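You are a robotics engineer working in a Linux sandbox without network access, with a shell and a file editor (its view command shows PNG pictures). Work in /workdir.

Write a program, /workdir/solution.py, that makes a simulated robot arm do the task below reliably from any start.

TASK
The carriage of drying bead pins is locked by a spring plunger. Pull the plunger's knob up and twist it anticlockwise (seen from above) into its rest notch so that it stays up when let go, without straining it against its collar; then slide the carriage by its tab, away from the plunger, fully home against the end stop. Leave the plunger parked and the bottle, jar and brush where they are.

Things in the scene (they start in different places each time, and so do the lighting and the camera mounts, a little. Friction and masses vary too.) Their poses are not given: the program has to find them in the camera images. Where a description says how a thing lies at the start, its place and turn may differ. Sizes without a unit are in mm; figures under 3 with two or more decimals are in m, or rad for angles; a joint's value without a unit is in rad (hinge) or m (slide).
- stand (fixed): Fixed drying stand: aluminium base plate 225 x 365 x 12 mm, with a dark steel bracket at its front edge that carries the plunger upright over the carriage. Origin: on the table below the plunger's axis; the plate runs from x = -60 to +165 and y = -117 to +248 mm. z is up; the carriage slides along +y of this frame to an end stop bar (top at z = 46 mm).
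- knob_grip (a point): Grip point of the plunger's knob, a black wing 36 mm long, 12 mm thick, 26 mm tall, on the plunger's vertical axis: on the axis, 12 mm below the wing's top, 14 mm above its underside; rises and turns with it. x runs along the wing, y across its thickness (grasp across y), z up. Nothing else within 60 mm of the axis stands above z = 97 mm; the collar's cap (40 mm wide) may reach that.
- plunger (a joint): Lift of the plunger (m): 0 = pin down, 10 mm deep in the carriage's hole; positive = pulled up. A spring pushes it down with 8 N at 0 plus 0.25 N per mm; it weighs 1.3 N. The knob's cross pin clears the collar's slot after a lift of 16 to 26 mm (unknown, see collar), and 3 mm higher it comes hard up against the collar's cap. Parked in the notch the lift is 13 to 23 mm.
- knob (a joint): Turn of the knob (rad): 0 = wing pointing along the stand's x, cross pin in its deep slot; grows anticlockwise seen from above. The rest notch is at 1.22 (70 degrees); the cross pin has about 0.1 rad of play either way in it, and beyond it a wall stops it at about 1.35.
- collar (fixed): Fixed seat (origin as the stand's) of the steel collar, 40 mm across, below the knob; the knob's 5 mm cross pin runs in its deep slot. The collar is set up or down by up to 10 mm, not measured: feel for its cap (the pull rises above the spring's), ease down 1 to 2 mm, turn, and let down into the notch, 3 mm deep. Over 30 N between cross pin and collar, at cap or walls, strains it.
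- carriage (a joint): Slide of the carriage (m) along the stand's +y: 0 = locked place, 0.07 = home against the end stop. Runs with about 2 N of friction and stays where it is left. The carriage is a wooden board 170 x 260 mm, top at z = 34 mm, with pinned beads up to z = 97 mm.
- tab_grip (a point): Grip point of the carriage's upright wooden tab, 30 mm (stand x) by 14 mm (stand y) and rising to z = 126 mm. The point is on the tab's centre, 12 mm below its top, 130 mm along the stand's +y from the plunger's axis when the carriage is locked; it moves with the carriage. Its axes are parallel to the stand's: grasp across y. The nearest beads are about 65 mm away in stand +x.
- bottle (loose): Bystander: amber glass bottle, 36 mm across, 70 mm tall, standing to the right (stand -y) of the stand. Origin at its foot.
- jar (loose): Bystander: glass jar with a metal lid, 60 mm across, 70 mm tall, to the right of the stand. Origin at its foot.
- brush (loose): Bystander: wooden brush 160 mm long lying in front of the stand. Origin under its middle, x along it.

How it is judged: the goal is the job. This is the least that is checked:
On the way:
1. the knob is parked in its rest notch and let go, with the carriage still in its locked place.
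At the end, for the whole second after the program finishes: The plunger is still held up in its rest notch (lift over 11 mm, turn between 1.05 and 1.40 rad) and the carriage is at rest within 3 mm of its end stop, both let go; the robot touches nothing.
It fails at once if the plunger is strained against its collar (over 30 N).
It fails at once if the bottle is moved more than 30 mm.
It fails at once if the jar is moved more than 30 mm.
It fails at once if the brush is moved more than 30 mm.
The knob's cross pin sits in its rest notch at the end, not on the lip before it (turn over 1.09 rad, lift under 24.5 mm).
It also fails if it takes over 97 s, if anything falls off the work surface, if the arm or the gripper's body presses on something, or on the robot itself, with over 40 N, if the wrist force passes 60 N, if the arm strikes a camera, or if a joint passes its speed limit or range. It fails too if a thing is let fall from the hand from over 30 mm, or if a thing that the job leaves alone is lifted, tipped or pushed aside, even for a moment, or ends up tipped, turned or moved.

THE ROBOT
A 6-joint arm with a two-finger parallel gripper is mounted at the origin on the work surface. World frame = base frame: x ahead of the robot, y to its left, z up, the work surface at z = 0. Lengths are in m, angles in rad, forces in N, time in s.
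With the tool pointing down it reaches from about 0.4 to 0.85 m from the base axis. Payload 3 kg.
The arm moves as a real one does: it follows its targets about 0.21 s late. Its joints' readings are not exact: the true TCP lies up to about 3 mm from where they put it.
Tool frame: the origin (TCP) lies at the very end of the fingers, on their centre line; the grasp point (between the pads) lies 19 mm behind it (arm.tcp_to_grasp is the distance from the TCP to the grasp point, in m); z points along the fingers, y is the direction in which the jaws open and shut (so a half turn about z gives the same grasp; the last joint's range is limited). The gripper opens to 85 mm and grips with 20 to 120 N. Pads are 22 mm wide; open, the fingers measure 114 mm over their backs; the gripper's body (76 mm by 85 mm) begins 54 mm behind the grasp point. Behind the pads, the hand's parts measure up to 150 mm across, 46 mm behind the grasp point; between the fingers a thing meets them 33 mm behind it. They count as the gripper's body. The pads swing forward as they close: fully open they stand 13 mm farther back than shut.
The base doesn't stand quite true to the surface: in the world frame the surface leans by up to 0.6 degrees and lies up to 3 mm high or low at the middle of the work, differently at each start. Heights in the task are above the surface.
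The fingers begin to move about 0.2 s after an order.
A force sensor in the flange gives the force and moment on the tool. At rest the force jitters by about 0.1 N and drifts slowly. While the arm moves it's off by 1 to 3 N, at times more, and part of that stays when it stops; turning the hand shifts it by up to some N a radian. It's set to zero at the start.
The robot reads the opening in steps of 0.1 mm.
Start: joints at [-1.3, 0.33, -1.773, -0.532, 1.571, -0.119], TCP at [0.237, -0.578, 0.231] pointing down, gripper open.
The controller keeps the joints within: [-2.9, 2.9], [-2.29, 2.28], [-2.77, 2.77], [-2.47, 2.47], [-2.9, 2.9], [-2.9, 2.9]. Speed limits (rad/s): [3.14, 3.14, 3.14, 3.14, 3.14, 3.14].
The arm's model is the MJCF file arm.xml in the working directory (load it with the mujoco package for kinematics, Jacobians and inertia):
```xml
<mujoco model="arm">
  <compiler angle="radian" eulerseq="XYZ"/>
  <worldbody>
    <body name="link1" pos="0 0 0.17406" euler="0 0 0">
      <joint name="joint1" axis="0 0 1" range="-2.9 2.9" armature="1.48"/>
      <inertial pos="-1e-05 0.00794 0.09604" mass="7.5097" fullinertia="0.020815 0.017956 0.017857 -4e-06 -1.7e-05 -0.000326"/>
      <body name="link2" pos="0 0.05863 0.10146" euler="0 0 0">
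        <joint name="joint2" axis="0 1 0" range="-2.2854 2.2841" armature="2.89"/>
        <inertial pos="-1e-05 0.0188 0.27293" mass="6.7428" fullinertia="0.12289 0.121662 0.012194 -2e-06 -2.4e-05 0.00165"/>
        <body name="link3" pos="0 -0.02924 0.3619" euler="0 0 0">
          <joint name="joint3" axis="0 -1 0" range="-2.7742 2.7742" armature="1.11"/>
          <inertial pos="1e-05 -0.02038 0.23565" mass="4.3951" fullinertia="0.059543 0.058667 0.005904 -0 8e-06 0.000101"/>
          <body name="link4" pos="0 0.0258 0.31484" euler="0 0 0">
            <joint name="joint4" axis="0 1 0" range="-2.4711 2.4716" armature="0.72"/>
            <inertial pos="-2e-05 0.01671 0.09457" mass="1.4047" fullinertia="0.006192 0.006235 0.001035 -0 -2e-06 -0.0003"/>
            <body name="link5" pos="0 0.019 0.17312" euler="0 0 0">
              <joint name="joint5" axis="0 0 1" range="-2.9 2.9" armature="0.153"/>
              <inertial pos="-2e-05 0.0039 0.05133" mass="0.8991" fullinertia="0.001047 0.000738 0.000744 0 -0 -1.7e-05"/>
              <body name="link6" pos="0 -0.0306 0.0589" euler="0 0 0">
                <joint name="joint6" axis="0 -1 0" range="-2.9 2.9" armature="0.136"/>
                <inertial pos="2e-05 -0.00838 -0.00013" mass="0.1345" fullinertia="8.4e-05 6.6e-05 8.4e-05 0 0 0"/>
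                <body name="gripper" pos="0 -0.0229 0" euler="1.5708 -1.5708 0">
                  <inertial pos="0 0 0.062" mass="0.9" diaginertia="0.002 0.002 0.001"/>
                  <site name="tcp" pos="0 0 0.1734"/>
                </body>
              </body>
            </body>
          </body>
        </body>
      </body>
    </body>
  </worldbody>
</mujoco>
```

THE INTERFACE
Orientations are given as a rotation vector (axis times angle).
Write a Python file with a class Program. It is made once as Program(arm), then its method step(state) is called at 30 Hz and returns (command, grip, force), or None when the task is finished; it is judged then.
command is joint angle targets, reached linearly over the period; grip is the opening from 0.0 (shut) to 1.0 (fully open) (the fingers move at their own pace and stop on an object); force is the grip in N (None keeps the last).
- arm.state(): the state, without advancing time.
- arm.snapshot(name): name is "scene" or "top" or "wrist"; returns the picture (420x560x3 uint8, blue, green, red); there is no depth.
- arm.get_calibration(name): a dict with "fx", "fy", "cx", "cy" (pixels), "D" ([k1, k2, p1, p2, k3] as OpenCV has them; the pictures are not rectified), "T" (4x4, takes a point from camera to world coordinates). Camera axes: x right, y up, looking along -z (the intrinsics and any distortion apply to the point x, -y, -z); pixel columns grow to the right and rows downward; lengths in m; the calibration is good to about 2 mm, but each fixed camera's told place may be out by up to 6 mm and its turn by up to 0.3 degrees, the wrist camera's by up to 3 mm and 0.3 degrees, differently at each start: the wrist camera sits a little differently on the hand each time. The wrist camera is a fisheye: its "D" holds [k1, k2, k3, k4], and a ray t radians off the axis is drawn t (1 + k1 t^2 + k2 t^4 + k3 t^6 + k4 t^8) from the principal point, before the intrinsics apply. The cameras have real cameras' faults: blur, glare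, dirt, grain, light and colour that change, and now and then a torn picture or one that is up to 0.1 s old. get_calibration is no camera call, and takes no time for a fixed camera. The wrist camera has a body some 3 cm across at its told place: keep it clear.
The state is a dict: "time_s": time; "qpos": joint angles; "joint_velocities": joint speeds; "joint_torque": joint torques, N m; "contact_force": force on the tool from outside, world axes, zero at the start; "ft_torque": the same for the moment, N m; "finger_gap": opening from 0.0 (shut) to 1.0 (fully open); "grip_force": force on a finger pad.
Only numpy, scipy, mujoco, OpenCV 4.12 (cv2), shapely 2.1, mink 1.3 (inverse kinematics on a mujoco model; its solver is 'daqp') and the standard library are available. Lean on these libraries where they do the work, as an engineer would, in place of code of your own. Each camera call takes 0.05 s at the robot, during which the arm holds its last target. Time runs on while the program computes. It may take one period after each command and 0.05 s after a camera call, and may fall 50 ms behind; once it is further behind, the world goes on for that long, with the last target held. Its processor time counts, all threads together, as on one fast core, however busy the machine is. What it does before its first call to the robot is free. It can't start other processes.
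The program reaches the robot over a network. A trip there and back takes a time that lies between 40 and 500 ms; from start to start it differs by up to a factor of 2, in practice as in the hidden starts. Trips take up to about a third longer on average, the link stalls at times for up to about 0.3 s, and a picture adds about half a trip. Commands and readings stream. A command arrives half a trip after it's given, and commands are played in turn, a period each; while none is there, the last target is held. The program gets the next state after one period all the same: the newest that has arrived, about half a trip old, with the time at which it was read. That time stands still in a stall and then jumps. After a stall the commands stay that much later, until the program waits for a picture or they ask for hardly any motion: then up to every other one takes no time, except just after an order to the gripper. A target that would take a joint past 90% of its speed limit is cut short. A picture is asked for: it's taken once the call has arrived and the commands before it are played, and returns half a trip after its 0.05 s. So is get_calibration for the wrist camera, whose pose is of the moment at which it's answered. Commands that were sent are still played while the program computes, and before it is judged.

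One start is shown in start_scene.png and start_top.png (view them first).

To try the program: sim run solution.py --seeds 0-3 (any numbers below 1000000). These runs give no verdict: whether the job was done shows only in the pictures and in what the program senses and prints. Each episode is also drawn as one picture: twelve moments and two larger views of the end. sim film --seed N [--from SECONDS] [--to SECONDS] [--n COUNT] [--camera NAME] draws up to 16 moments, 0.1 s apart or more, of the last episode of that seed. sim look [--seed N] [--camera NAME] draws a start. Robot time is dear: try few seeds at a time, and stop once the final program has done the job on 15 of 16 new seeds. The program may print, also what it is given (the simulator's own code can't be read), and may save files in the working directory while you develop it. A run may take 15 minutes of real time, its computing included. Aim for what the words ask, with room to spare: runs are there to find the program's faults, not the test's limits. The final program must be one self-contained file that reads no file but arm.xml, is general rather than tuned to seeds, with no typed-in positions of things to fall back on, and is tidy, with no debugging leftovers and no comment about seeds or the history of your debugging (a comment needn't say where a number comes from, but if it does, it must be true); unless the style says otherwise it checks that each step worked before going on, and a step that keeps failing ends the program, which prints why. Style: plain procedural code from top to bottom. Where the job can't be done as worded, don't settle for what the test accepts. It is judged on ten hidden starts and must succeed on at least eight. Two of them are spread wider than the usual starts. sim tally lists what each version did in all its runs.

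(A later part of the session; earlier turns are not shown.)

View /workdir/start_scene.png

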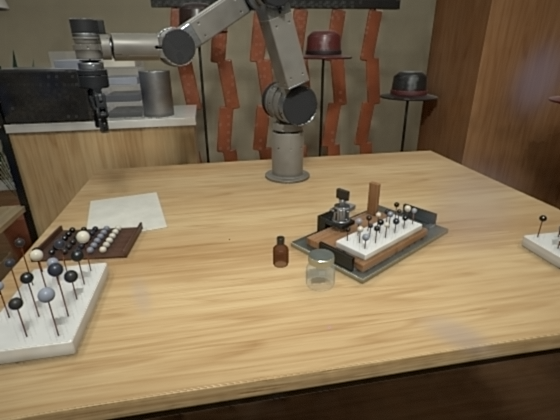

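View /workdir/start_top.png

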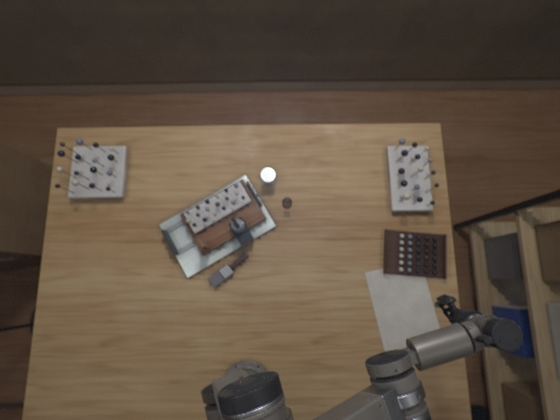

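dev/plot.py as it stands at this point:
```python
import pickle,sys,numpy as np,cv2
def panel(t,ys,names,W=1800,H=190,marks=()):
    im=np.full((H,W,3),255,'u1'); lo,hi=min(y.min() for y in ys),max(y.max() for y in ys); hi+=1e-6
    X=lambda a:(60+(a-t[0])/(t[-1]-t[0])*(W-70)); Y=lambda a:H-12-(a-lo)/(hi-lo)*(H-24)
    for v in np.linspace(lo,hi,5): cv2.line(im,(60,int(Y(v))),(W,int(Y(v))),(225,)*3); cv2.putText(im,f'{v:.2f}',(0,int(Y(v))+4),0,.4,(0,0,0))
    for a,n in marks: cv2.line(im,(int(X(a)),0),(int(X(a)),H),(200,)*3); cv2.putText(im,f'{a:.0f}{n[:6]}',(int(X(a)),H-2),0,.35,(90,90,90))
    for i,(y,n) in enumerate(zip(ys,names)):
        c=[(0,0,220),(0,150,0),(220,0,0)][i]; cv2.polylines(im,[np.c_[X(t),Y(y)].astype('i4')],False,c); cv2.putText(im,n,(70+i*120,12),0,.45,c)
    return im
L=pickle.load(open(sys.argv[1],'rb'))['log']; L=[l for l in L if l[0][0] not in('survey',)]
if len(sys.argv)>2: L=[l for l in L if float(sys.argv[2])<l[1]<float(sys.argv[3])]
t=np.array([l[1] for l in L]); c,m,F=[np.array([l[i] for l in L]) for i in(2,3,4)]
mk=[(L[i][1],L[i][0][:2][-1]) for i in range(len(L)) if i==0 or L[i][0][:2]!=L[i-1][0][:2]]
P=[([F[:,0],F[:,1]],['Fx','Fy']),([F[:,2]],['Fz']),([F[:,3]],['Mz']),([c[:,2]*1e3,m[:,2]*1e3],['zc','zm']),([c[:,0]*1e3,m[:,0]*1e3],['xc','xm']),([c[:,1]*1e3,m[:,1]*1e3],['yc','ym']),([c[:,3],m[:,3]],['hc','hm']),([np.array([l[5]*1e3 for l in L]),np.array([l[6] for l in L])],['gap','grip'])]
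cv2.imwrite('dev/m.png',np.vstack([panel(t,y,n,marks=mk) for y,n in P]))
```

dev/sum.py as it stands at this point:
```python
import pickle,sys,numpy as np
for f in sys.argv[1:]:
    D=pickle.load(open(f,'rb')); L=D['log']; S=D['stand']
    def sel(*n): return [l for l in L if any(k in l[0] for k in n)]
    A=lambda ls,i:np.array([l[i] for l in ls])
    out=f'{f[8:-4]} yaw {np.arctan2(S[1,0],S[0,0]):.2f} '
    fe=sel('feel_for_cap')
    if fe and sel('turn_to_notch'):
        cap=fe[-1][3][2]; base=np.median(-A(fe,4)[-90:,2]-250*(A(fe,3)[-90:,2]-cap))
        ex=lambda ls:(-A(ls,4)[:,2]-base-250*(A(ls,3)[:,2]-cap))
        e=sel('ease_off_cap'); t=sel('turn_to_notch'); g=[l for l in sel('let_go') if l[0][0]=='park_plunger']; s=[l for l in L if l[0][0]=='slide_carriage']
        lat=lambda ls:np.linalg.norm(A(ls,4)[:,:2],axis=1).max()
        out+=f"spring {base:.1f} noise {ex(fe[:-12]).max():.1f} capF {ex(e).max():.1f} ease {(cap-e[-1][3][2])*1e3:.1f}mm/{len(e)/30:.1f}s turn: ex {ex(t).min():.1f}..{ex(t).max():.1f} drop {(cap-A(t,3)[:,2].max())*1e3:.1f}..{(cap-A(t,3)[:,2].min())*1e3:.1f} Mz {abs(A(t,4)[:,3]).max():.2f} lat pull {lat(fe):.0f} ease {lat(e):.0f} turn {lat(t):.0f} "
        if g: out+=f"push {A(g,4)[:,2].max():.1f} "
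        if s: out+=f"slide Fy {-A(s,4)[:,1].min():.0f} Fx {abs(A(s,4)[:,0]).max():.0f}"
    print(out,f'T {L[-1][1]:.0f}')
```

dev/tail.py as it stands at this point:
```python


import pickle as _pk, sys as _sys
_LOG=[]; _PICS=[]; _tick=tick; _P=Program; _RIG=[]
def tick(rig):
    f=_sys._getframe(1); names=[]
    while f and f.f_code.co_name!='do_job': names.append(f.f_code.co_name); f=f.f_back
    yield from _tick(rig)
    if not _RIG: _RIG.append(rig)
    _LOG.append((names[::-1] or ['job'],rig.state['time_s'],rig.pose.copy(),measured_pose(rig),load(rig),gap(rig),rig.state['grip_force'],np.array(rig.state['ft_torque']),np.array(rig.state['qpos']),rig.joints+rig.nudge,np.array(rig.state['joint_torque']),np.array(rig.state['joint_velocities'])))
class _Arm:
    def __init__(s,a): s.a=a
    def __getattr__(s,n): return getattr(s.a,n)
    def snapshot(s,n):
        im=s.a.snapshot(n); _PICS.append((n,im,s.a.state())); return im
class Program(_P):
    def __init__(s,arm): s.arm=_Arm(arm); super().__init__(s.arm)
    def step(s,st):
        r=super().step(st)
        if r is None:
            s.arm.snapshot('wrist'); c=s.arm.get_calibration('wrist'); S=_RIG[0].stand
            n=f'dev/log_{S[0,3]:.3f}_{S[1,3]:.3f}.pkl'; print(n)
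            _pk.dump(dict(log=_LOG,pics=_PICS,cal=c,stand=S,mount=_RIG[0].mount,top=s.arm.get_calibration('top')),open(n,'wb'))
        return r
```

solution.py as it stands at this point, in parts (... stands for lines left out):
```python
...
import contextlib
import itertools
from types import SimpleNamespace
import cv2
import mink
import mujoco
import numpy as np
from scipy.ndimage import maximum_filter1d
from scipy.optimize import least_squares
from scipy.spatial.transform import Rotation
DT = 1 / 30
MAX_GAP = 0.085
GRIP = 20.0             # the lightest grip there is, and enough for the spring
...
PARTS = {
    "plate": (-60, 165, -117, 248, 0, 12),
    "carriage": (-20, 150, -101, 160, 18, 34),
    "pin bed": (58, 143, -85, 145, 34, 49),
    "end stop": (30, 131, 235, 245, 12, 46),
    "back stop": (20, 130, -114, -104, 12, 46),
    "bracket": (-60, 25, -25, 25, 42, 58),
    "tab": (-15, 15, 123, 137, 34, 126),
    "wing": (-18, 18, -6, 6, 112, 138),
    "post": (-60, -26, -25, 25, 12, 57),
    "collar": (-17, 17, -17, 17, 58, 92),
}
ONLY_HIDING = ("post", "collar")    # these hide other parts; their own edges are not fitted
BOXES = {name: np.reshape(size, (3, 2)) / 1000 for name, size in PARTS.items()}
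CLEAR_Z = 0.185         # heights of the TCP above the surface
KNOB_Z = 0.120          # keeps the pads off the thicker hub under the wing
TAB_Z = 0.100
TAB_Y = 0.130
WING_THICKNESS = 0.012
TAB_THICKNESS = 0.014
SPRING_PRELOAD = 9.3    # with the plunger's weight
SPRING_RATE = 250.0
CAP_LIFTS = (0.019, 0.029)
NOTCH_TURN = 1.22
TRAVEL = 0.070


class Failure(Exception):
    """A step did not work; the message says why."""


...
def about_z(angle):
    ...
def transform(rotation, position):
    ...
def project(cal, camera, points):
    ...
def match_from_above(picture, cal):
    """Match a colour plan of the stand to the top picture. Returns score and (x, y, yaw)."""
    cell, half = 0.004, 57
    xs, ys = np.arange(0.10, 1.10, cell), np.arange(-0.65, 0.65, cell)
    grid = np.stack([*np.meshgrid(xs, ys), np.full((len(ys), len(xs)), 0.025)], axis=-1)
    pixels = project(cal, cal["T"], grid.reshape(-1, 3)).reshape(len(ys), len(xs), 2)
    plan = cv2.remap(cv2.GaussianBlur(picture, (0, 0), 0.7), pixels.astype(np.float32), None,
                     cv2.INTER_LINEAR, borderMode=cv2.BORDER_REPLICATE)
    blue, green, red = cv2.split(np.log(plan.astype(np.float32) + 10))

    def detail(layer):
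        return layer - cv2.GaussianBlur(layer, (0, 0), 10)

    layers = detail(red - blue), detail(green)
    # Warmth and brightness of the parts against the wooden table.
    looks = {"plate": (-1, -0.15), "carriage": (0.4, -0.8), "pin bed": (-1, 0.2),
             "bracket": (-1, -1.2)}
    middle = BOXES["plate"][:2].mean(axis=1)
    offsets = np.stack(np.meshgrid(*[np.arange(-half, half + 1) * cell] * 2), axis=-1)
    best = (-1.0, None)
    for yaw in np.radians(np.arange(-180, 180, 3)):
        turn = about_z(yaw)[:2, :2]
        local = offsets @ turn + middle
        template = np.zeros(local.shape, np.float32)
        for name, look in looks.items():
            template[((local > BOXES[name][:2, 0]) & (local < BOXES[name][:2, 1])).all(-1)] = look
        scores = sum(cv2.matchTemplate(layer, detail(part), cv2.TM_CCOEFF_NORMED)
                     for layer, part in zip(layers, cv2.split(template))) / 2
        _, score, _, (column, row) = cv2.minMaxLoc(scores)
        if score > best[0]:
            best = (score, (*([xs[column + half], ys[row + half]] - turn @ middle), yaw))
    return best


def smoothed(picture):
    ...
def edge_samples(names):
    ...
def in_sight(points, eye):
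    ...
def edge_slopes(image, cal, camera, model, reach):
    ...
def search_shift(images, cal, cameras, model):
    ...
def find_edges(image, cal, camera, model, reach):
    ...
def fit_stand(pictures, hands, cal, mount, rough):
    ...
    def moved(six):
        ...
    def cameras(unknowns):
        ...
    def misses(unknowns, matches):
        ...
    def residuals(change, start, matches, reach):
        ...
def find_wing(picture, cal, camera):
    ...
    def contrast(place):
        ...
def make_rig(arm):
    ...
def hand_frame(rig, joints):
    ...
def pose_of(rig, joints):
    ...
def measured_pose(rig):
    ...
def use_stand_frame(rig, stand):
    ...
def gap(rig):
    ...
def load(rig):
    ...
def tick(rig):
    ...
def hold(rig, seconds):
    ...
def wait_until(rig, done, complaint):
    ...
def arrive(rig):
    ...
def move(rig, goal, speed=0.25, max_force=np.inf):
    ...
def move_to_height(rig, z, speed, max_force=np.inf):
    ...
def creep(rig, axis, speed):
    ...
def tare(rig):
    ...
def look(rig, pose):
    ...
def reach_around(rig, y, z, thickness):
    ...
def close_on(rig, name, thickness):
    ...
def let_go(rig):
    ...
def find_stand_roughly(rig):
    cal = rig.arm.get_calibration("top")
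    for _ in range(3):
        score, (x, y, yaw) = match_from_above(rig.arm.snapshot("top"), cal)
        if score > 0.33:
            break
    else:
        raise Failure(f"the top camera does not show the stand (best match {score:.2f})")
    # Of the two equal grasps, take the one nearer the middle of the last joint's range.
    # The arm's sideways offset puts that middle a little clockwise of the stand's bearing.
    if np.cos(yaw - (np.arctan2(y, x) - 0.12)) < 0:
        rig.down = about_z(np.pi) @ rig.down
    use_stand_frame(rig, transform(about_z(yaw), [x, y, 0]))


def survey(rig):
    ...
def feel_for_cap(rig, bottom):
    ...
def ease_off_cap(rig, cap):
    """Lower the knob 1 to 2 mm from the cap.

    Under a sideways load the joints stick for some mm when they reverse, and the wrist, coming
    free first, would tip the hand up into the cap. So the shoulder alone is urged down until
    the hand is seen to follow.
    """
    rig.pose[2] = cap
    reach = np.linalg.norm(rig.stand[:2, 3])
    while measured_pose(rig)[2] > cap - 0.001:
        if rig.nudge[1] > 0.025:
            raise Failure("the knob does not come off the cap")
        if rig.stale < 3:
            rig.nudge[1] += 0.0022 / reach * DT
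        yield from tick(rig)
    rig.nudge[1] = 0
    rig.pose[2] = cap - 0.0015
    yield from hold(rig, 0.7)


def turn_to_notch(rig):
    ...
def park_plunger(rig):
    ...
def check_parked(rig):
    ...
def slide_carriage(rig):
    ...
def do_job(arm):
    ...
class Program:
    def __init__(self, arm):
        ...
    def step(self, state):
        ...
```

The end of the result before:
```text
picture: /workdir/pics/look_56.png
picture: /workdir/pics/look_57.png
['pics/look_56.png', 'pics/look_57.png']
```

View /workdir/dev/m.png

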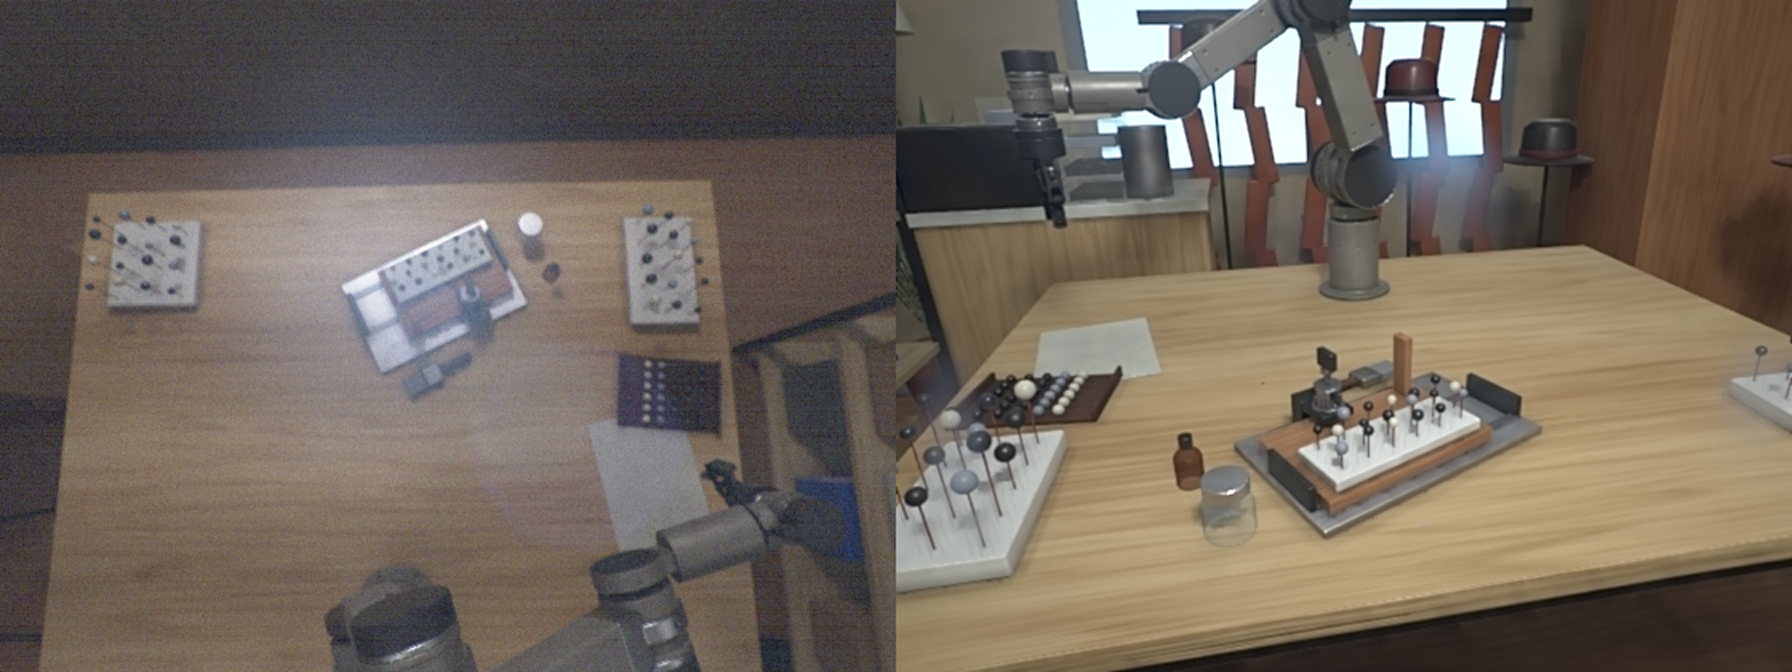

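```bash
cd /workdir; for s in $(seq 200 319); do sim look --seed $s --camera top; done | tail -1
cat > dev/c2.py <<'E'
import sys,pickle,glob; sys.path.insert(0,'.')
from solution import *
from multiprocessing import Pool
cv2.setNumThreads(1)
cal=pickle.load(open(sorted(glob.glob('dev/g_*.pkl'))[1],'rb'))['top'][1]
cell,half=.004,57
xs,ys=np.arange(.1,1.1,cell),np.arange(-.65,.65,cell)
grid=np.stack([*np.meshgrid(xs,ys),np.full((len(ys),len(xs)),.025)],-1)
px=project(cal,cal['T'],grid.reshape(-1,3)).reshape(len(ys),len(xs),2).astype('f4')
mid=BOXES['plate'][:2].mean(1); off=np.stack(np.meshgrid(*[np.arange(-half,half+1)*cell]*2),-1)
def run(a):
    k,(blur,wide,plate,agc)=a
    plan=cv2.remap(cv2.GaussianBlur(cv2.imread(f'pics/look_{k}.png'),(0,0),.7),px,None,cv2.INTER_LINEAR,borderMode=cv2.BORDER_REPLICATE)
    b,g,r=cv2.split(np.log(plan.astype('f4')+10))
    det=lambda l:(cv2.GaussianBlur(l,(0,0),blur) if blur else l)-cv2.GaussianBlur(l,(0,0),wide)
    lay=[det(r-b),det(g)]
    if agc: lay=[np.tanh(l/(agc*np.median(abs(l)))) for l in lay]
    looks={"plate":(-1,plate),"carriage":(.4,-.8),"pin bed":(-1,.2),"bracket":(-1,-1.2)}; R=[]
    for yaw in np.radians(np.arange(-180,180,3)):
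        t=about_z(yaw)[:2,:2]; loc=off@t+mid; T=np.zeros(loc.shape,'f4')
        for n,l in looks.items(): T[((loc>BOXES[n][:2,0])&(loc<BOXES[n][:2,1])).all(-1)]=l
        s=sum(cv2.matchTemplate(l,det(p),cv2.TM_CCOEFF_NORMED) for l,p in zip(lay,cv2.split(T)))/2
        _,v,_,(c,w)=cv2.minMaxLoc(s); R.append((v,*([xs[c+half],ys[w+half]]-t@mid),yaw))
    R=np.array(R); b=R[R[:,0].argmax()]
    return (*b,R[abs(np.angle(np.exp(1j*(R[:,3]-b[3]))))>.5,0].max())
if __name__=='__main__':
    K=[56]+list(range(7,23))+list(range(24,56))+list(range(58,178)); np.set_printoptions(precision=2,suppress=True,linewidth=160); ref=None
    with Pool(4) as p:
        for v in [(0,10,-.15,0),(1,10,-.15,0),(1,10,.15,0),(1,6,.15,0),(1,10,.15,4),(1,6,.15,4)]:
            R=np.array(p.map(run,[(k,v) for k in K])); ref=R if ref is None else ref
            print(v,'115:',R[0],'lowest',np.sort(R[:,0])[:5],'rival max %.2f'%R[:,4].max(),'min ratio',np.sort(R[:,0]/R[:,4])[:4],'max shift',abs(R-ref)[:,1:4].max(0)*1e3,flush=True)
E
OMP_NUM_THREADS=1 OPENBLAS_NUM_THREADS=1 python dev/c2.py
```

```text
picture: /workdir/pics/look_177.png
(0, 10, -0.15, 0) 115: [ 0.28  0.68 -0.18  0.42  0.18] lowest [0.28 0.35 0.4  0.41 0.43] rival max 0.28 min ratio [1.44 1.54 1.57 1.91] max shift [0. 0. 0.]
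(1, 10, -0.15, 0) 115: [ 0.33  0.68 -0.18  0.42  0.21] lowest [0.33 0.39 0.45 0.46 0.47] rival max 0.32 min ratio [1.47 1.51 1.55 1.88] max shift [ 4.28  6.08 52.36]
(1, 10, 0.15, 0) 115: [ 0.41  0.68 -0.18  0.42  0.24] lowest [0.41 0.46 0.48 0.51 0.51] rival max 0.33 min ratio [1.74 1.89 1.96 1.99] max shift [ 4.39  4.14 52.36]
(1, 6, 0.15, 0) 115: [ 0.36  0.68 -0.18  0.42  0.18] lowest [0.36 0.41 0.42 0.45 0.46] rival max 0.29 min ratio [1.9  1.94 2.12 2.13] max shift [ 4.39  4.09 52.36]
(1, 10, 0.15, 4) 115: [ 0.43  0.68 -0.18  0.42  0.24] lowest [0.43 0.46 0.51 0.52 0.54] rival max 0.30 min ratio [1.79 2.11 2.12 2.14] max shift [ 4.    7.17 52.36]
(1, 6, 0.15, 4) 115: [ 0.35  0.68 -0.18  0.42  0.18] lowest [0.35 0.38 0.44 0.45 0.46] rival max 0.26 min ratio [1.97 1.99 2.   2.1 ] max shift [ 4.    7.17 52.36]
```

```bash
cd /workdir; python dev/plot.py dev/log_0.434_-0.001.pkl 24 42; python - <<'E'
import pickle,numpy as np
L=pickle.load(open('dev/log_0.434_-0.001.pkl','rb'))['log']
e=[l for l in L if 'ease_off_cap' in l[0]]
for l in e[::4]: print(round(l[1],2),round((l[3][2]-e[0][2][2])*1e3,2),l[4][:3].round(1),((l[8]-e[0][8])*1e3)[1:4].round(1),((l[9]-e[0][8])*1e3)[1:4].round(1))
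E
```

```text
25.5 0.01 [ 10.2   5.1 -19.9] [0. 0. 0.] [ 2.9 -0.7 -6.2]
25.63 0.03 [ 12.6   5.7 -23.9] [-0.6  0.2  1.3] [ 3.6 -0.7 -6.3]
25.77 0.03 [ 13.8   5.5 -25.7] [-1.1  0.3  2.5] [ 4.3 -0.7 -6.3]
25.9 0.05 [ 13.8   5.6 -25.5] [-1.2  0.3  2.5] [ 5.  -0.7 -6.3]
26.03 0.03 [ 13.6   5.7 -25.2] [-1.1  0.3  2.5] [ 5.6 -0.7 -6.3]
26.18 0.06 [ 13.7   5.6 -25.3] [-1.2  0.3  2.5] [ 6.3 -0.7 -6.3]
26.31 0.05 [ 13.8   5.7 -25.5] [-1.2  0.3  2.5] [ 7.  -0.7 -6.3]
26.43 0.04 [ 13.8   5.3 -25.5] [-1.1  0.3  2.5] [ 7.7 -0.7 -6.3]
26.56 0.04 [ 13.8   5.5 -25.4] [-1.2  0.3  2.5] [ 8.4 -0.7 -6.3]
26.7 0.04 [ 13.8   5.5 -25.4] [-1.2  0.3  2.5] [ 9.  -0.7 -6.3]
26.82 -0.09 [ 12.5   5.4 -15. ] [-0.7  0.4  2.4] [ 9.7 -0.7 -6.3]
26.97 -0.37 [ 14.    6.  -15.3] [-0.   0.4  2.3] [10.4 -0.7 -6.3]
27.1 -0.64 [ 14.9   6.1 -15. ] [0.6 0.4 2.3] [11.1 -0.7 -6.3]
27.23 -0.89 [ 16.5   6.3 -14.7] [1.3 0.4 2.3] [11.7 -0.7 -6.3]
27.37 -1.16 [ 17.2   7.  -14.6] [1.9 0.4 2.3] [  9.   -2.6 -14.4]
27.5 -1.46 [ 17.8   7.  -14.4] [2.6 0.4 2.3] [  9.   -2.6 -14.4]
27.63 -1.15 [ 12.6   5.2 -14.7] [2.8 0.4 0.5] [  9.   -2.6 -14.4]
27.77 -0.72 [  5.3   3.9 -14.7] [ 2.8  0.3 -1.5] [  9.   -2.6 -14.4]
27.9 -0.56 [  3.2   3.1 -14.6] [ 2.8  0.3 -2.2] [  9.   -2.6 -14.4]
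```

```bash
cd /workdir; python - <<'E'
s=open('solution.py').read()
def rep(a,b):
    global s
    assert s.count(a)==1,a
    s=s.replace(a,b)
rep("return layer - cv2.GaussianBlur(layer, (0, 0), 10)","return cv2.GaussianBlur(layer, (0, 0), 1) - cv2.GaussianBlur(layer, (0, 0), 10)")
rep('"plate": (-1, -0.15)','"plate": (-1, 0.15)')
rep('''    cal = rig.arm.get_calibration("top")
    for _ in range(3):
        score, (x, y, yaw) = match_from_above(rig.arm.snapshot("top"), cal)
        if score > 0.33:
            break
    else:
        raise''','''    """Take the best of up to three top pictures. A weak match will do: the survey checks it."""
    cal = rig.arm.get_calibration("top")
    matches = []
    for _ in range(3):
        matches.append(match_from_above(rig.arm.snapshot("top"), cal))
        score, (x, y, yaw) = max(matches)
        if score > 0.4:
            break
    if score < 0.25:
        raise''')
rep('"""Lower the knob 1 to 2 mm from the cap.','"""Lower the knob about 1 mm from the cap.')
rep("while measured_pose(rig)[2] > cap - 0.001:","while measured_pose(rig)[2] > cap - EASE_DOWN:")
rep("rig.pose[2] = cap - 0.0015","rig.pose[2] = cap - EASE_DOWN")
rep("NOTCH_TURN = 1.22\n","EASE_DOWN = 0.001\nNOTCH_TURN = 1.22\n")
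open('solution.py','w').write(s)
E
sed -i 's/if r is None:/if r is None and _RIG:/' dev/tail.py
mv dev/log_* dev/a; cat solution.py dev/tail.py > dev/run.py; sim run dev/run.py --seeds 112,115 | grep -v drawn; python dev/sum.py dev/log_*
```

```text
seed 112: ran (62.96 s, 1.33 s of it while the program computed)
  peaks (forces smoothed over 0.04 s; joint_speed as a share of its limit): {'wrist_N': 29.35, 'joint_speed': 0.56}
  printed:
    Stand found; 85% of its edges fit.
    Cap felt at a lift of 22.3 mm; knob turned.
    Plunger parked (turn 1.22 rad, lift 20 mm).
    End stop felt after 70.9 mm.
    dev/log_0.434_-0.001.pkl
seed 115: ran (63.32 s, 1.2 s of it while the program computed)
  peaks (forces smoothed over 0.04 s; joint_speed as a share of its limit): {'wrist_N': 28.44, 'joint_speed': 0.56}
  printed:
    Stand found; 85% of its edges fit.
    Cap felt at a lift of 21.3 mm; knob turned.
    Plunger parked (turn 1.30 rad, lift 18 mm).
    End stop felt after 70.9 mm.
    dev/log_0.656_-0.163.pkl
2 run
0.434_-0.001 yaw -0.41 spring 15.1 noise 0.4 capF 10.9 ease 0.9mm/2.6s turn: ex -1.4..0.2 drop 0.9..0.9 Mz 0.07 lat pull 11 ease 20 turn 11 push 0.5 slide Fy 16 Fx 9 T 61
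0.656_-0.163 yaw 0.44 spring 14.9 noise 0.3 capF 5.6 ease 1.4mm/3.9s turn: ex -1.2..0.4 drop 1.4..1.5 Mz 0.05 lat pull 19 ease 24 turn 25 push 0.8 slide Fy 14 Fx 7 T 62
```

```bash
cd /workdir; mv dev/log_* dev/a; md5sum solution.py; (sim run dev/run.py --seeds 500-507; sim run dev/run.py --seeds 508-515) > dev/final.txt; grep -v "drawn\|printed:" dev/final.txt | sed 's/peaks (forces.*limit)//'; python dev/sum.py dev/log_*; python dev/ver.py dev/log_*; python -c "
import cv2; cv2.imwrite('dev/m.png',cv2.resize(cv2.imread('dev/m.png'),None,fx=.7,fy=.7,interpolation=cv2.INTER_AREA))"; grep drawn dev/final.txt | tail -2
```

View /workdir/dev/m.png

```text
a19af70b1bde54ac7109e3340ef3742a  solution.py
seed 500: ran (61.58 s, 1.14 s of it while the program computed)
  : {'wrist_N': 26.93, 'joint_speed': 0.56}
    Stand found; 86% of its edges fit.
    Cap felt at a lift of 23.5 mm; knob turned.
    Plunger parked (turn 1.22 rad, lift 20 mm).
    End stop felt after 70.6 mm.
    dev/log_0.509_-0.071.pkl
seed 501: ran (67.48 s, 1.12 s of it while the program computed)
  : {'wrist_N': 28.25, 'joint_speed': 0.56}
    Stand found; 83% of its edges fit.
    Cap felt at a lift of 20.7 mm; knob turned.
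    Plunger parked (turn 1.22 rad, lift 16 mm).
    End stop felt after 71.0 mm.
    dev/log_0.635_-0.015.pkl
seed 502: ran (64.15 s, 1.09 s of it while the program computed)
  : {'wrist_N': 30.52, 'joint_speed': 0.56}
    Stand found; 84% of its edges fit.
    Cap felt at a lift of 25.2 mm; knob turned.
    Plunger parked (turn 1.30 rad, lift 22 mm).
    End stop felt after 70.3 mm.
    dev/log_0.431_-0.112.pkl
seed 503: ran (66.62 s, 1.17 s of it while the program computed)
  : {'wrist_N': 29.58, 'joint_speed': 0.56}
    Stand found; 86% of its edges fit.
    Cap felt at a lift of 29.2 mm; knob turned.
    Plunger parked (turn 1.22 rad, lift 26 mm).
    End stop felt after 70.8 mm.
    dev/log_0.442_-0.076.pkl
seed 504: ran (65.19 s, 1.1 s of it while the program computed)
  : {'wrist_N': 27.05, 'joint_speed': 0.56}
    Stand found; 79% of its edges fit.
    Cap felt at a lift of 26.8 mm; knob turned.
    Plunger parked (turn 1.18 rad, lift 24 mm).
    End stop felt after 71.3 mm.
    dev/log_0.531_-0.126.pkl
seed 505: ran (67.64 s, 0.97 s of it while the program computed)
  : {'wrist_N': 28.64, 'joint_speed': 0.56}
    Stand found; 85% of its edges fit.
    Cap felt at a lift of 27.2 mm; knob turned.
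    Plunger parked (turn 1.22 rad, lift 24 mm).
    End stop felt after 70.7 mm.
    dev/log_0.678_-0.095.pkl
seed 506: ran (66.28 s, 1.1 s of it while the program computed)
  : {'wrist_N': 27.82, 'joint_speed': 0.56}
    Stand found; 83% of its edges fit.
    Cap felt at a lift of 24.6 mm; knob turned.
    Plunger parked (turn 1.14 rad, lift 20 mm).
    End stop felt after 71.3 mm.
    dev/log_0.523_-0.025.pkl
seed 507: ran (66.45 s, 1.06 s of it while the program computed)
  : {'wrist_N': 27.35, 'joint_speed': 0.56}
    Stand found; 86% of its edges fit.
    Cap felt at a lift of 27.4 mm; knob turned.
    Plunger parked (turn 1.22 rad, lift 24 mm).
    End stop felt after 71.1 mm.
    dev/log_0.622_-0.162.pkl
8 run
seed 508: ran (67.44 s, 1.85 s of it while the program computed)
  : {'wrist_N': 28.24, 'joint_speed': 0.56}
    Stand found; 83% of its edges fit.
    Cap felt at a lift of 23.2 mm; knob turned.
    Plunger parked (turn 1.18 rad, lift 20 mm).
    End stop felt after 70.4 mm.
    dev/log_0.657_-0.124.pkl
seed 509: ran (62.8 s, 1.67 s of it while the program computed)
  : {'wrist_N': 31.05, 'joint_speed': 0.56}
    Stand found; 82% of its edges fit.
    Cap felt at a lift of 20.9 mm; knob turned.
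    Plunger parked (turn 1.30 rad, lift 18 mm).
    End stop felt after 70.7 mm.
    dev/log_0.463_-0.085.pkl
seed 510: ran (62.8 s, 1.47 s of it while the program computed)
  : {'wrist_N': 28.07, 'joint_speed': 0.56}
    Stand found; 84% of its edges fit.
    Cap felt at a lift of 23.1 mm; knob turned.
    Plunger parked (turn 1.22 rad, lift 20 mm).
    End stop felt after 70.4 mm.
    dev/log_0.461_-0.062.pkl
seed 511: ran (74.48 s, 1.7 s of it while the program computed)
  : {'wrist_N': 34.7, 'joint_speed': 0.56}
    Stand found; 80% of its edges fit.
    Cap felt at a lift of 28.7 mm; knob turned.
    Plunger parked (turn 1.22 rad, lift 20 mm).
    End stop felt after 70.5 mm.
    dev/log_0.654_-0.070.pkl
seed 512: ran (61.84 s, 0.81 s of it while the program computed)
  : {'wrist_N': 27.7, 'joint_speed': 0.56}
    Stand found; 86% of its edges fit.
    Cap felt at a lift of 20.3 mm; knob turned.
    Plunger parked (turn 1.22 rad, lift 16 mm).
    End stop felt after 71.3 mm.
    dev/log_0.522_0.007.pkl
seed 513: ran (66.37 s, 1.22 s of it while the program computed)
  : {'wrist_N': 29.62, 'joint_speed': 0.56}
    Stand found; 85% of its edges fit.
    Cap felt at a lift of 22.7 mm; knob turned.
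    Plunger parked (turn 1.26 rad, lift 18 mm).
    End stop felt after 71.1 mm.
    dev/log_0.570_-0.197.pkl
seed 514: ran (64.86 s, 1.32 s of it while the program computed)
  : {'wrist_N': 26.43, 'joint_speed': 0.56}
    Stand found; 84% of its edges fit.
    Cap felt at a lift of 24.7 mm; knob turned.
    Plunger parked (turn 1.18 rad, lift 22 mm).
    End stop felt after 70.8 mm.
    dev/log_0.540_-0.128.pkl
seed 515: ran (65.63 s, 0.98 s of it while the program computed)
  : {'wrist_N': 30.6, 'joint_speed': 0.56}
    Stand found; 86% of its edges fit.
    Cap felt at a lift of 26.3 mm; knob turned.
    Plunger parked (turn 1.30 rad, lift 24 mm).
    End stop felt after 70.6 mm.
    dev/log_0.531_-0.173.pkl
8 run
0.431_-0.112 yaw -0.14 spring 16.0 noise 0.5 capF 8.4 ease 1.1mm/2.7s turn: ex -1.3..0.4 drop 0.8..1.1 Mz 0.05 lat pull 17 ease 23 turn 26 push 0.4 slide Fy 17 Fx 6 T 62
0.442_-0.076 yaw -0.15 spring 16.6 noise 0.7 capF 11.5 ease 1.1mm/3.0s turn: ex -1.0..0.6 drop 1.1..1.2 Mz 0.03 lat pull 8 ease 14 turn 17 push 0.4 slide Fy 13 Fx 7 T 65
0.461_-0.062 yaw -0.34 spring 15.0 noise 0.3 capF 8.8 ease 1.1mm/2.8s turn: ex -1.1..0.4 drop 1.1..1.1 Mz 0.08 lat pull 12 ease 19 turn 16 push 1.4 slide Fy 17 Fx 6 T 61
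0.463_-0.085 yaw -0.26 spring 14.6 noise 0.3 capF 11.7 ease 1.0mm/2.7s turn: ex -1.4..0.4 drop 0.7..1.0 Mz 0.16 lat pull 13 ease 20 turn 22 push 0.9 slide Fy 13 Fx 6 T 61
0.509_-0.071 yaw -0.31 spring 15.3 noise 0.5 capF 7.9 ease 1.2mm/2.9s turn: ex -1.3..0.6 drop 1.1..1.2 Mz 0.20 lat pull 13 ease 18 turn 17 push 0.7 slide Fy 15 Fx 8 T 60
0.522_0.007 yaw -0.24 spring 14.1 noise 0.7 capF 9.4 ease 1.3mm/3.1s turn: ex -0.8..0.6 drop 1.3..1.4 Mz 0.03 lat pull 13 ease 19 turn 16 push 1.2 slide Fy 18 Fx 8 T 60
0.523_-0.025 yaw -0.11 spring 15.6 noise 0.4 capF 8.0 ease 1.5mm/3.1s turn: ex -1.0..0.8 drop 1.2..1.5 Mz 0.04 lat pull 13 ease 19 turn 23 push 0.7 slide Fy 14 Fx 7 T 64
0.531_-0.126 yaw 0.38 spring 16.1 noise 0.5 capF 6.6 ease 1.2mm/3.0s turn: ex -1.4..0.3 drop 1.1..1.2 Mz 0.03 lat pull 13 ease 19 turn 21 push 0.7 slide Fy 12 Fx 7 T 63
0.531_-0.173 yaw 0.37 spring 16.2 noise 0.6 capF 7.1 ease 1.5mm/3.4s turn: ex -1.4..0.2 drop 1.4..1.5 Mz 0.05 lat pull 19 ease 25 turn 25 push 0.3 slide Fy 15 Fx 4 T 64
0.540_-0.128 yaw -0.34 spring 15.1 noise 0.4 capF 7.2 ease 1.4mm/3.1s turn: ex -1.1..0.3 drop 1.4..1.5 Mz 0.07 lat pull 12 ease 17 turn 19 push 0.7 slide Fy 16 Fx 8 T 63
0.570_-0.197 yaw -0.16 spring 15.0 noise 0.4 capF 8.4 ease 1.6mm/3.5s turn: ex -1.3..0.3 drop 1.6..1.6 Mz 0.11 lat pull 15 ease 22 turn 22 push 0.6 slide Fy 14 Fx 4 T 64
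0.622_-0.162 yaw -0.31 spring 16.2 noise 0.4 capF 6.6 ease 1.4mm/3.5s turn: ex -1.3..0.4 drop 1.4..1.4 Mz 0.04 lat pull 14 ease 18 turn 19 push 0.9 slide Fy 13 Fx 8 T 65
0.635_-0.015 yaw 0.53 spring 14.3 noise 0.4 capF 7.6 ease 1.6mm/3.7s turn: ex -1.1..0.5 drop 1.5..1.6 Mz 0.04 lat pull 15 ease 22 turn 24 push 0.9 slide Fy 15 Fx 7 T 66
0.654_-0.070 yaw 0.04 spring 17.4 noise 0.3 capF 6.0 ease 1.4mm/3.7s turn: ex -1.4..0.5 drop 1.3..1.4 Mz 0.06 lat pull 23 ease 26 turn 31 push 0.6 slide Fy 10 Fx 4 T 73
0.657_-0.124 yaw 0.26 spring 14.7 noise 0.7 capF 6.5 ease 1.5mm/3.9s turn: ex -1.0..0.9 drop 1.5..1.6 Mz 0.02 lat pull 16 ease 22 turn 22 push 1.1 slide Fy 13 Fx 6 T 66
0.678_-0.095 yaw 0.24 spring 16.3 noise 0.4 capF 5.8 ease 1.4mm/3.8s turn: ex -1.3..0.6 drop 1.3..1.5 Mz 0.03 lat pull 14 ease 19 turn 24 push 0.6 slide Fy 12 Fx 6 T 66
0.431_-0.112 before [0.02  0.006] | slide 73.3 turn 1.24 lift 18.5 cap-6: 19.2
0.442_-0.076 before [-0.02  0.  ] | slide 72.8 turn 1.18 lift 22.5 cap-6: 23.2
0.461_-0.062 before [-0.02  0.  ] | slide 71.8 turn 1.20 lift 18.0 cap-6: 17.1
0.463_-0.085 before [0.7   0.016] | slide 72.3 turn 1.24 lift 15.5 cap-6: 14.9
0.509_-0.071 before [0.74 0.  ] | slide 72.5 turn 1.22 lift 18.5 cap-6: 17.5
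0.522_0.007 before [-0.02   0.006] | slide 71.3 turn 1.20 lift 14.5 cap-6: 14.3
0.523_-0.025 before [0.02  0.004] | slide 72.3 turn 1.22 lift 20.0 cap-6: 18.6
0.531_-0.126 before [0.06  0.004] | slide 73.0 turn 1.20 lift 21.5 cap-6: 20.8
0.531_-0.173 before [1.34  0.008] | slide 72.8 turn 1.24 lift 20.0 cap-6: 20.3
0.540_-0.128 before [0.06  0.002] | slide 72.0 turn 1.24 lift 19.5 cap-6: 18.7
0.570_-0.197 before [-0.02   0.004] | slide 72.5 turn 1.22 lift 18.0 cap-6: 16.7
0.622_-0.162 before [0.02 0.  ] | slide 72.3 turn 1.22 lift 23.0 cap-6: 21.4
0.635_-0.015 before [-0.02  0.  ] | slide 72.5 turn 1.20 lift 16.0 cap-6: 14.7
0.654_-0.070 before [-0.02   0.002] | slide 72.0 turn 1.22 lift 20.0 cap-6: 22.7
0.657_-0.124 before [-0.02  0.  ] | slide 70.8 turn 1.22 lift 19.5 cap-6: 17.2
0.678_-0.095 before [0.86 0.  ] | slide 72.3 turn 1.22 lift 23.0 cap-6: 21.2
seed 514 drawn, picture: /workdir/pics/film_53_514.png
seed 515 drawn, picture: /workdir/pics/film_53_515.png
```

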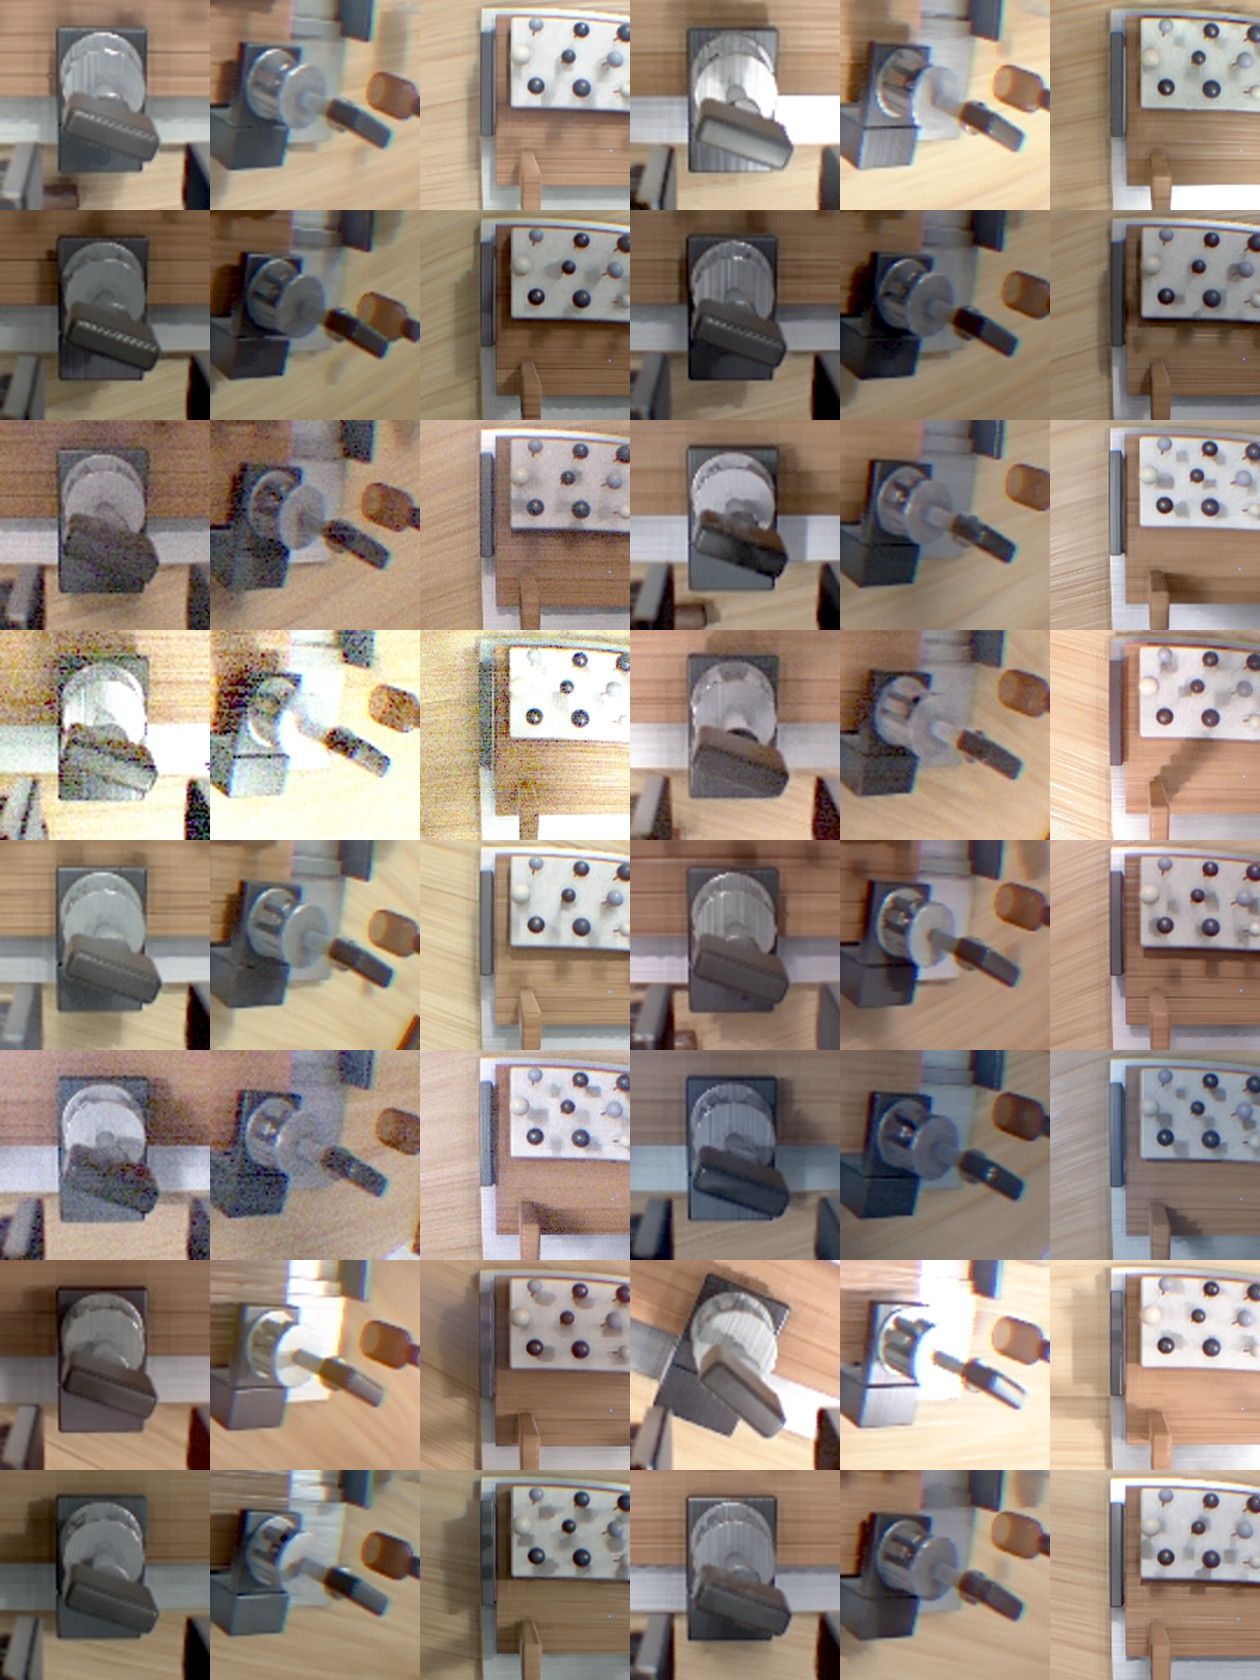

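```bash
cd /workdir; python - <<'E'
import pickle,glob,numpy as np
for f in ['dev/log_0.509_-0.071.pkl','dev/log_0.463_-0.085.pkl']:
    L=pickle.load(open(f,'rb'))['log']; t=[l for l in L if 'turn_to_notch' in l[0]]; g=[l for l in L if 'let_go' in l[0] and l[0][0]=='park_plunger']
    print(f,'end of turn %.2f, free air %.2f'%(np.median([l[4][3] for l in t[-8:]]),np.median([l[4][3] for l in g[-15:]])))
M=[]
for f in glob.glob('dev/log*'):
    D=pickle.load(open(f,'rb')); L=D['log']; M.append((min(0.1+0.16*l[2][3]+l[4][3] for l in L if 'turn_to_notch' in l[0]),len(D['pics'])))
print(np.round(M,3).T)
E
sim run solution.py --seeds 516; md5sum solution.py; sim tally; cp $(ls -t pics/film_*_516.png|head -1) dev/m.png
```

View /workdir/dev/m.png

```text
dev/log_0.509_-0.071.pkl end of turn -0.18, free air -0.19
dev/log_0.463_-0.085.pkl end of turn 0.14, free air 0.17
[[0.096 0.094 0.096 0.092 0.092 0.082 0.096 0.088 0.098 0.103 0.102 0.09
  0.095 0.101 0.104 0.101]
 [6.    6.    6.    6.    6.    6.    6.    6.    8.    6.    6.    6.
  6.    6.    6.    6.   ]]
seed 516: ran (63.98 s, 0.58 s of it while the program computed)
  peaks (forces smoothed over 0.04 s; joint_speed as a share of its limit): {'wrist_N': 27.87, 'joint_speed': 0.56}
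  printed:
    Stand found; 83% of its edges fit.
    Cap felt at a lift of 28.2 mm; knob turned.
    Plunger parked (turn 1.22 rad, lift 24 mm).
    End stop felt after 70.7 mm.
seed 516 drawn, picture: /workdir/pics/film_54_516.png
1 run
a19af70b1bde54ac7109e3340ef3742a  solution.py
versions 1-1: 2 runs
version 2, dev/views.py: 3 runs, on seeds 0-2; peak wrist force 1 N, highest fall 0 mm, largest shift of a thing to be left alone 0 mm
version 3, dev/run.py: 1 runs, on seeds 0; peak wrist force 48 N, highest fall 0 mm, largest shift of a thing to be left alone 0 mm
version 4, dev/run.py: 1 runs, on seeds 0; peak wrist force 7 N, highest fall 0 mm, largest shift of a thing to be left alone 0 mm
version 5, dev/run.py: 1 runs, on seeds 0; peak wrist force 30 N, highest fall 0 mm, largest shift of a thing to be left alone 0 mm
version 6, dev/run.py: 1 runs, on seeds 0; peak wrist force 39 N, highest fall 0 mm, largest shift of a thing to be left alone 0 mm
version 7, dev/run.py: 3 runs, on seeds 0-2; peak wrist force 32 N, highest fall 0 mm, largest shift of a thing to be left alone 0 mm
version 8, dev/run.py: 5 runs, on seeds 7,9,11,35,41; peak wrist force 28 N, highest fall 0 mm, largest shift of a thing to be left alone 0 mm
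version 9, dev/run.py: 1 runs, on seeds 0; peak wrist force 30 N, highest fall 0 mm, largest shift of a thing to be left alone 0 mm
version 10, dev/run.py: 1 runs, on seeds 0; peak wrist force 28 N, highest fall 0 mm, largest shift of a thing to be left alone 0 mm
version 11, dev/run.py: 16 runs, on seeds 100-115; peak wrist force 32 N, highest fall 0 mm, largest shift of a thing to be left alone 0 mm
version 12, dev/run.py: 18 runs, on seeds 112,115,500-515; peak wrist force 35 N, highest fall 0 mm, largest shift of a thing to be left alone 0 mm
version 13, solution.py as it stands: 1 runs, on seeds 516; peak wrist force 28 N, highest fall 0 mm, largest shift of a thing to be left alone 0 mm
```

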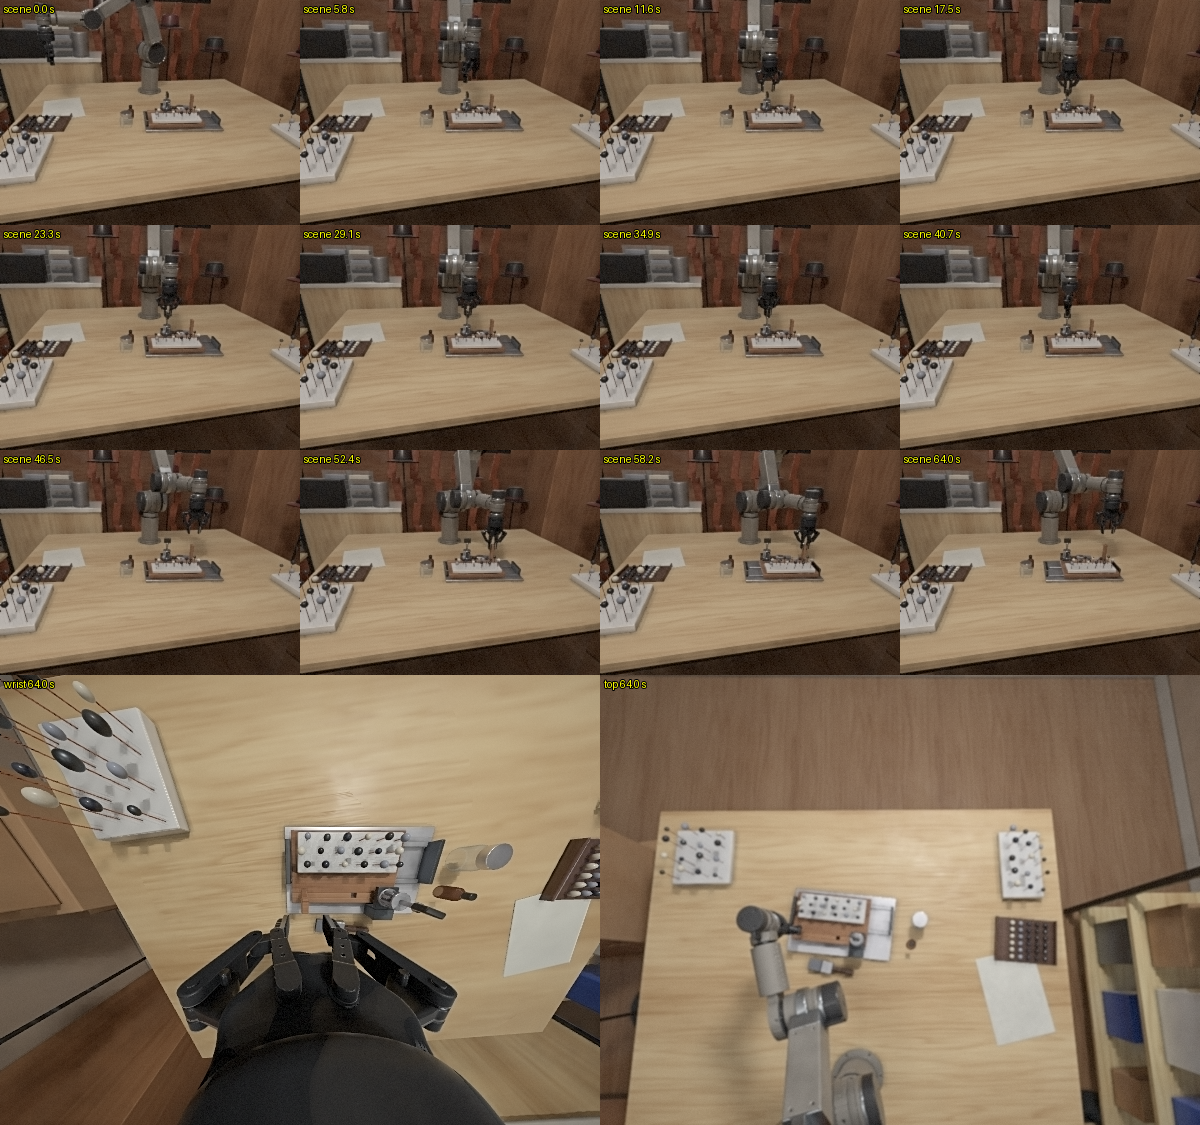

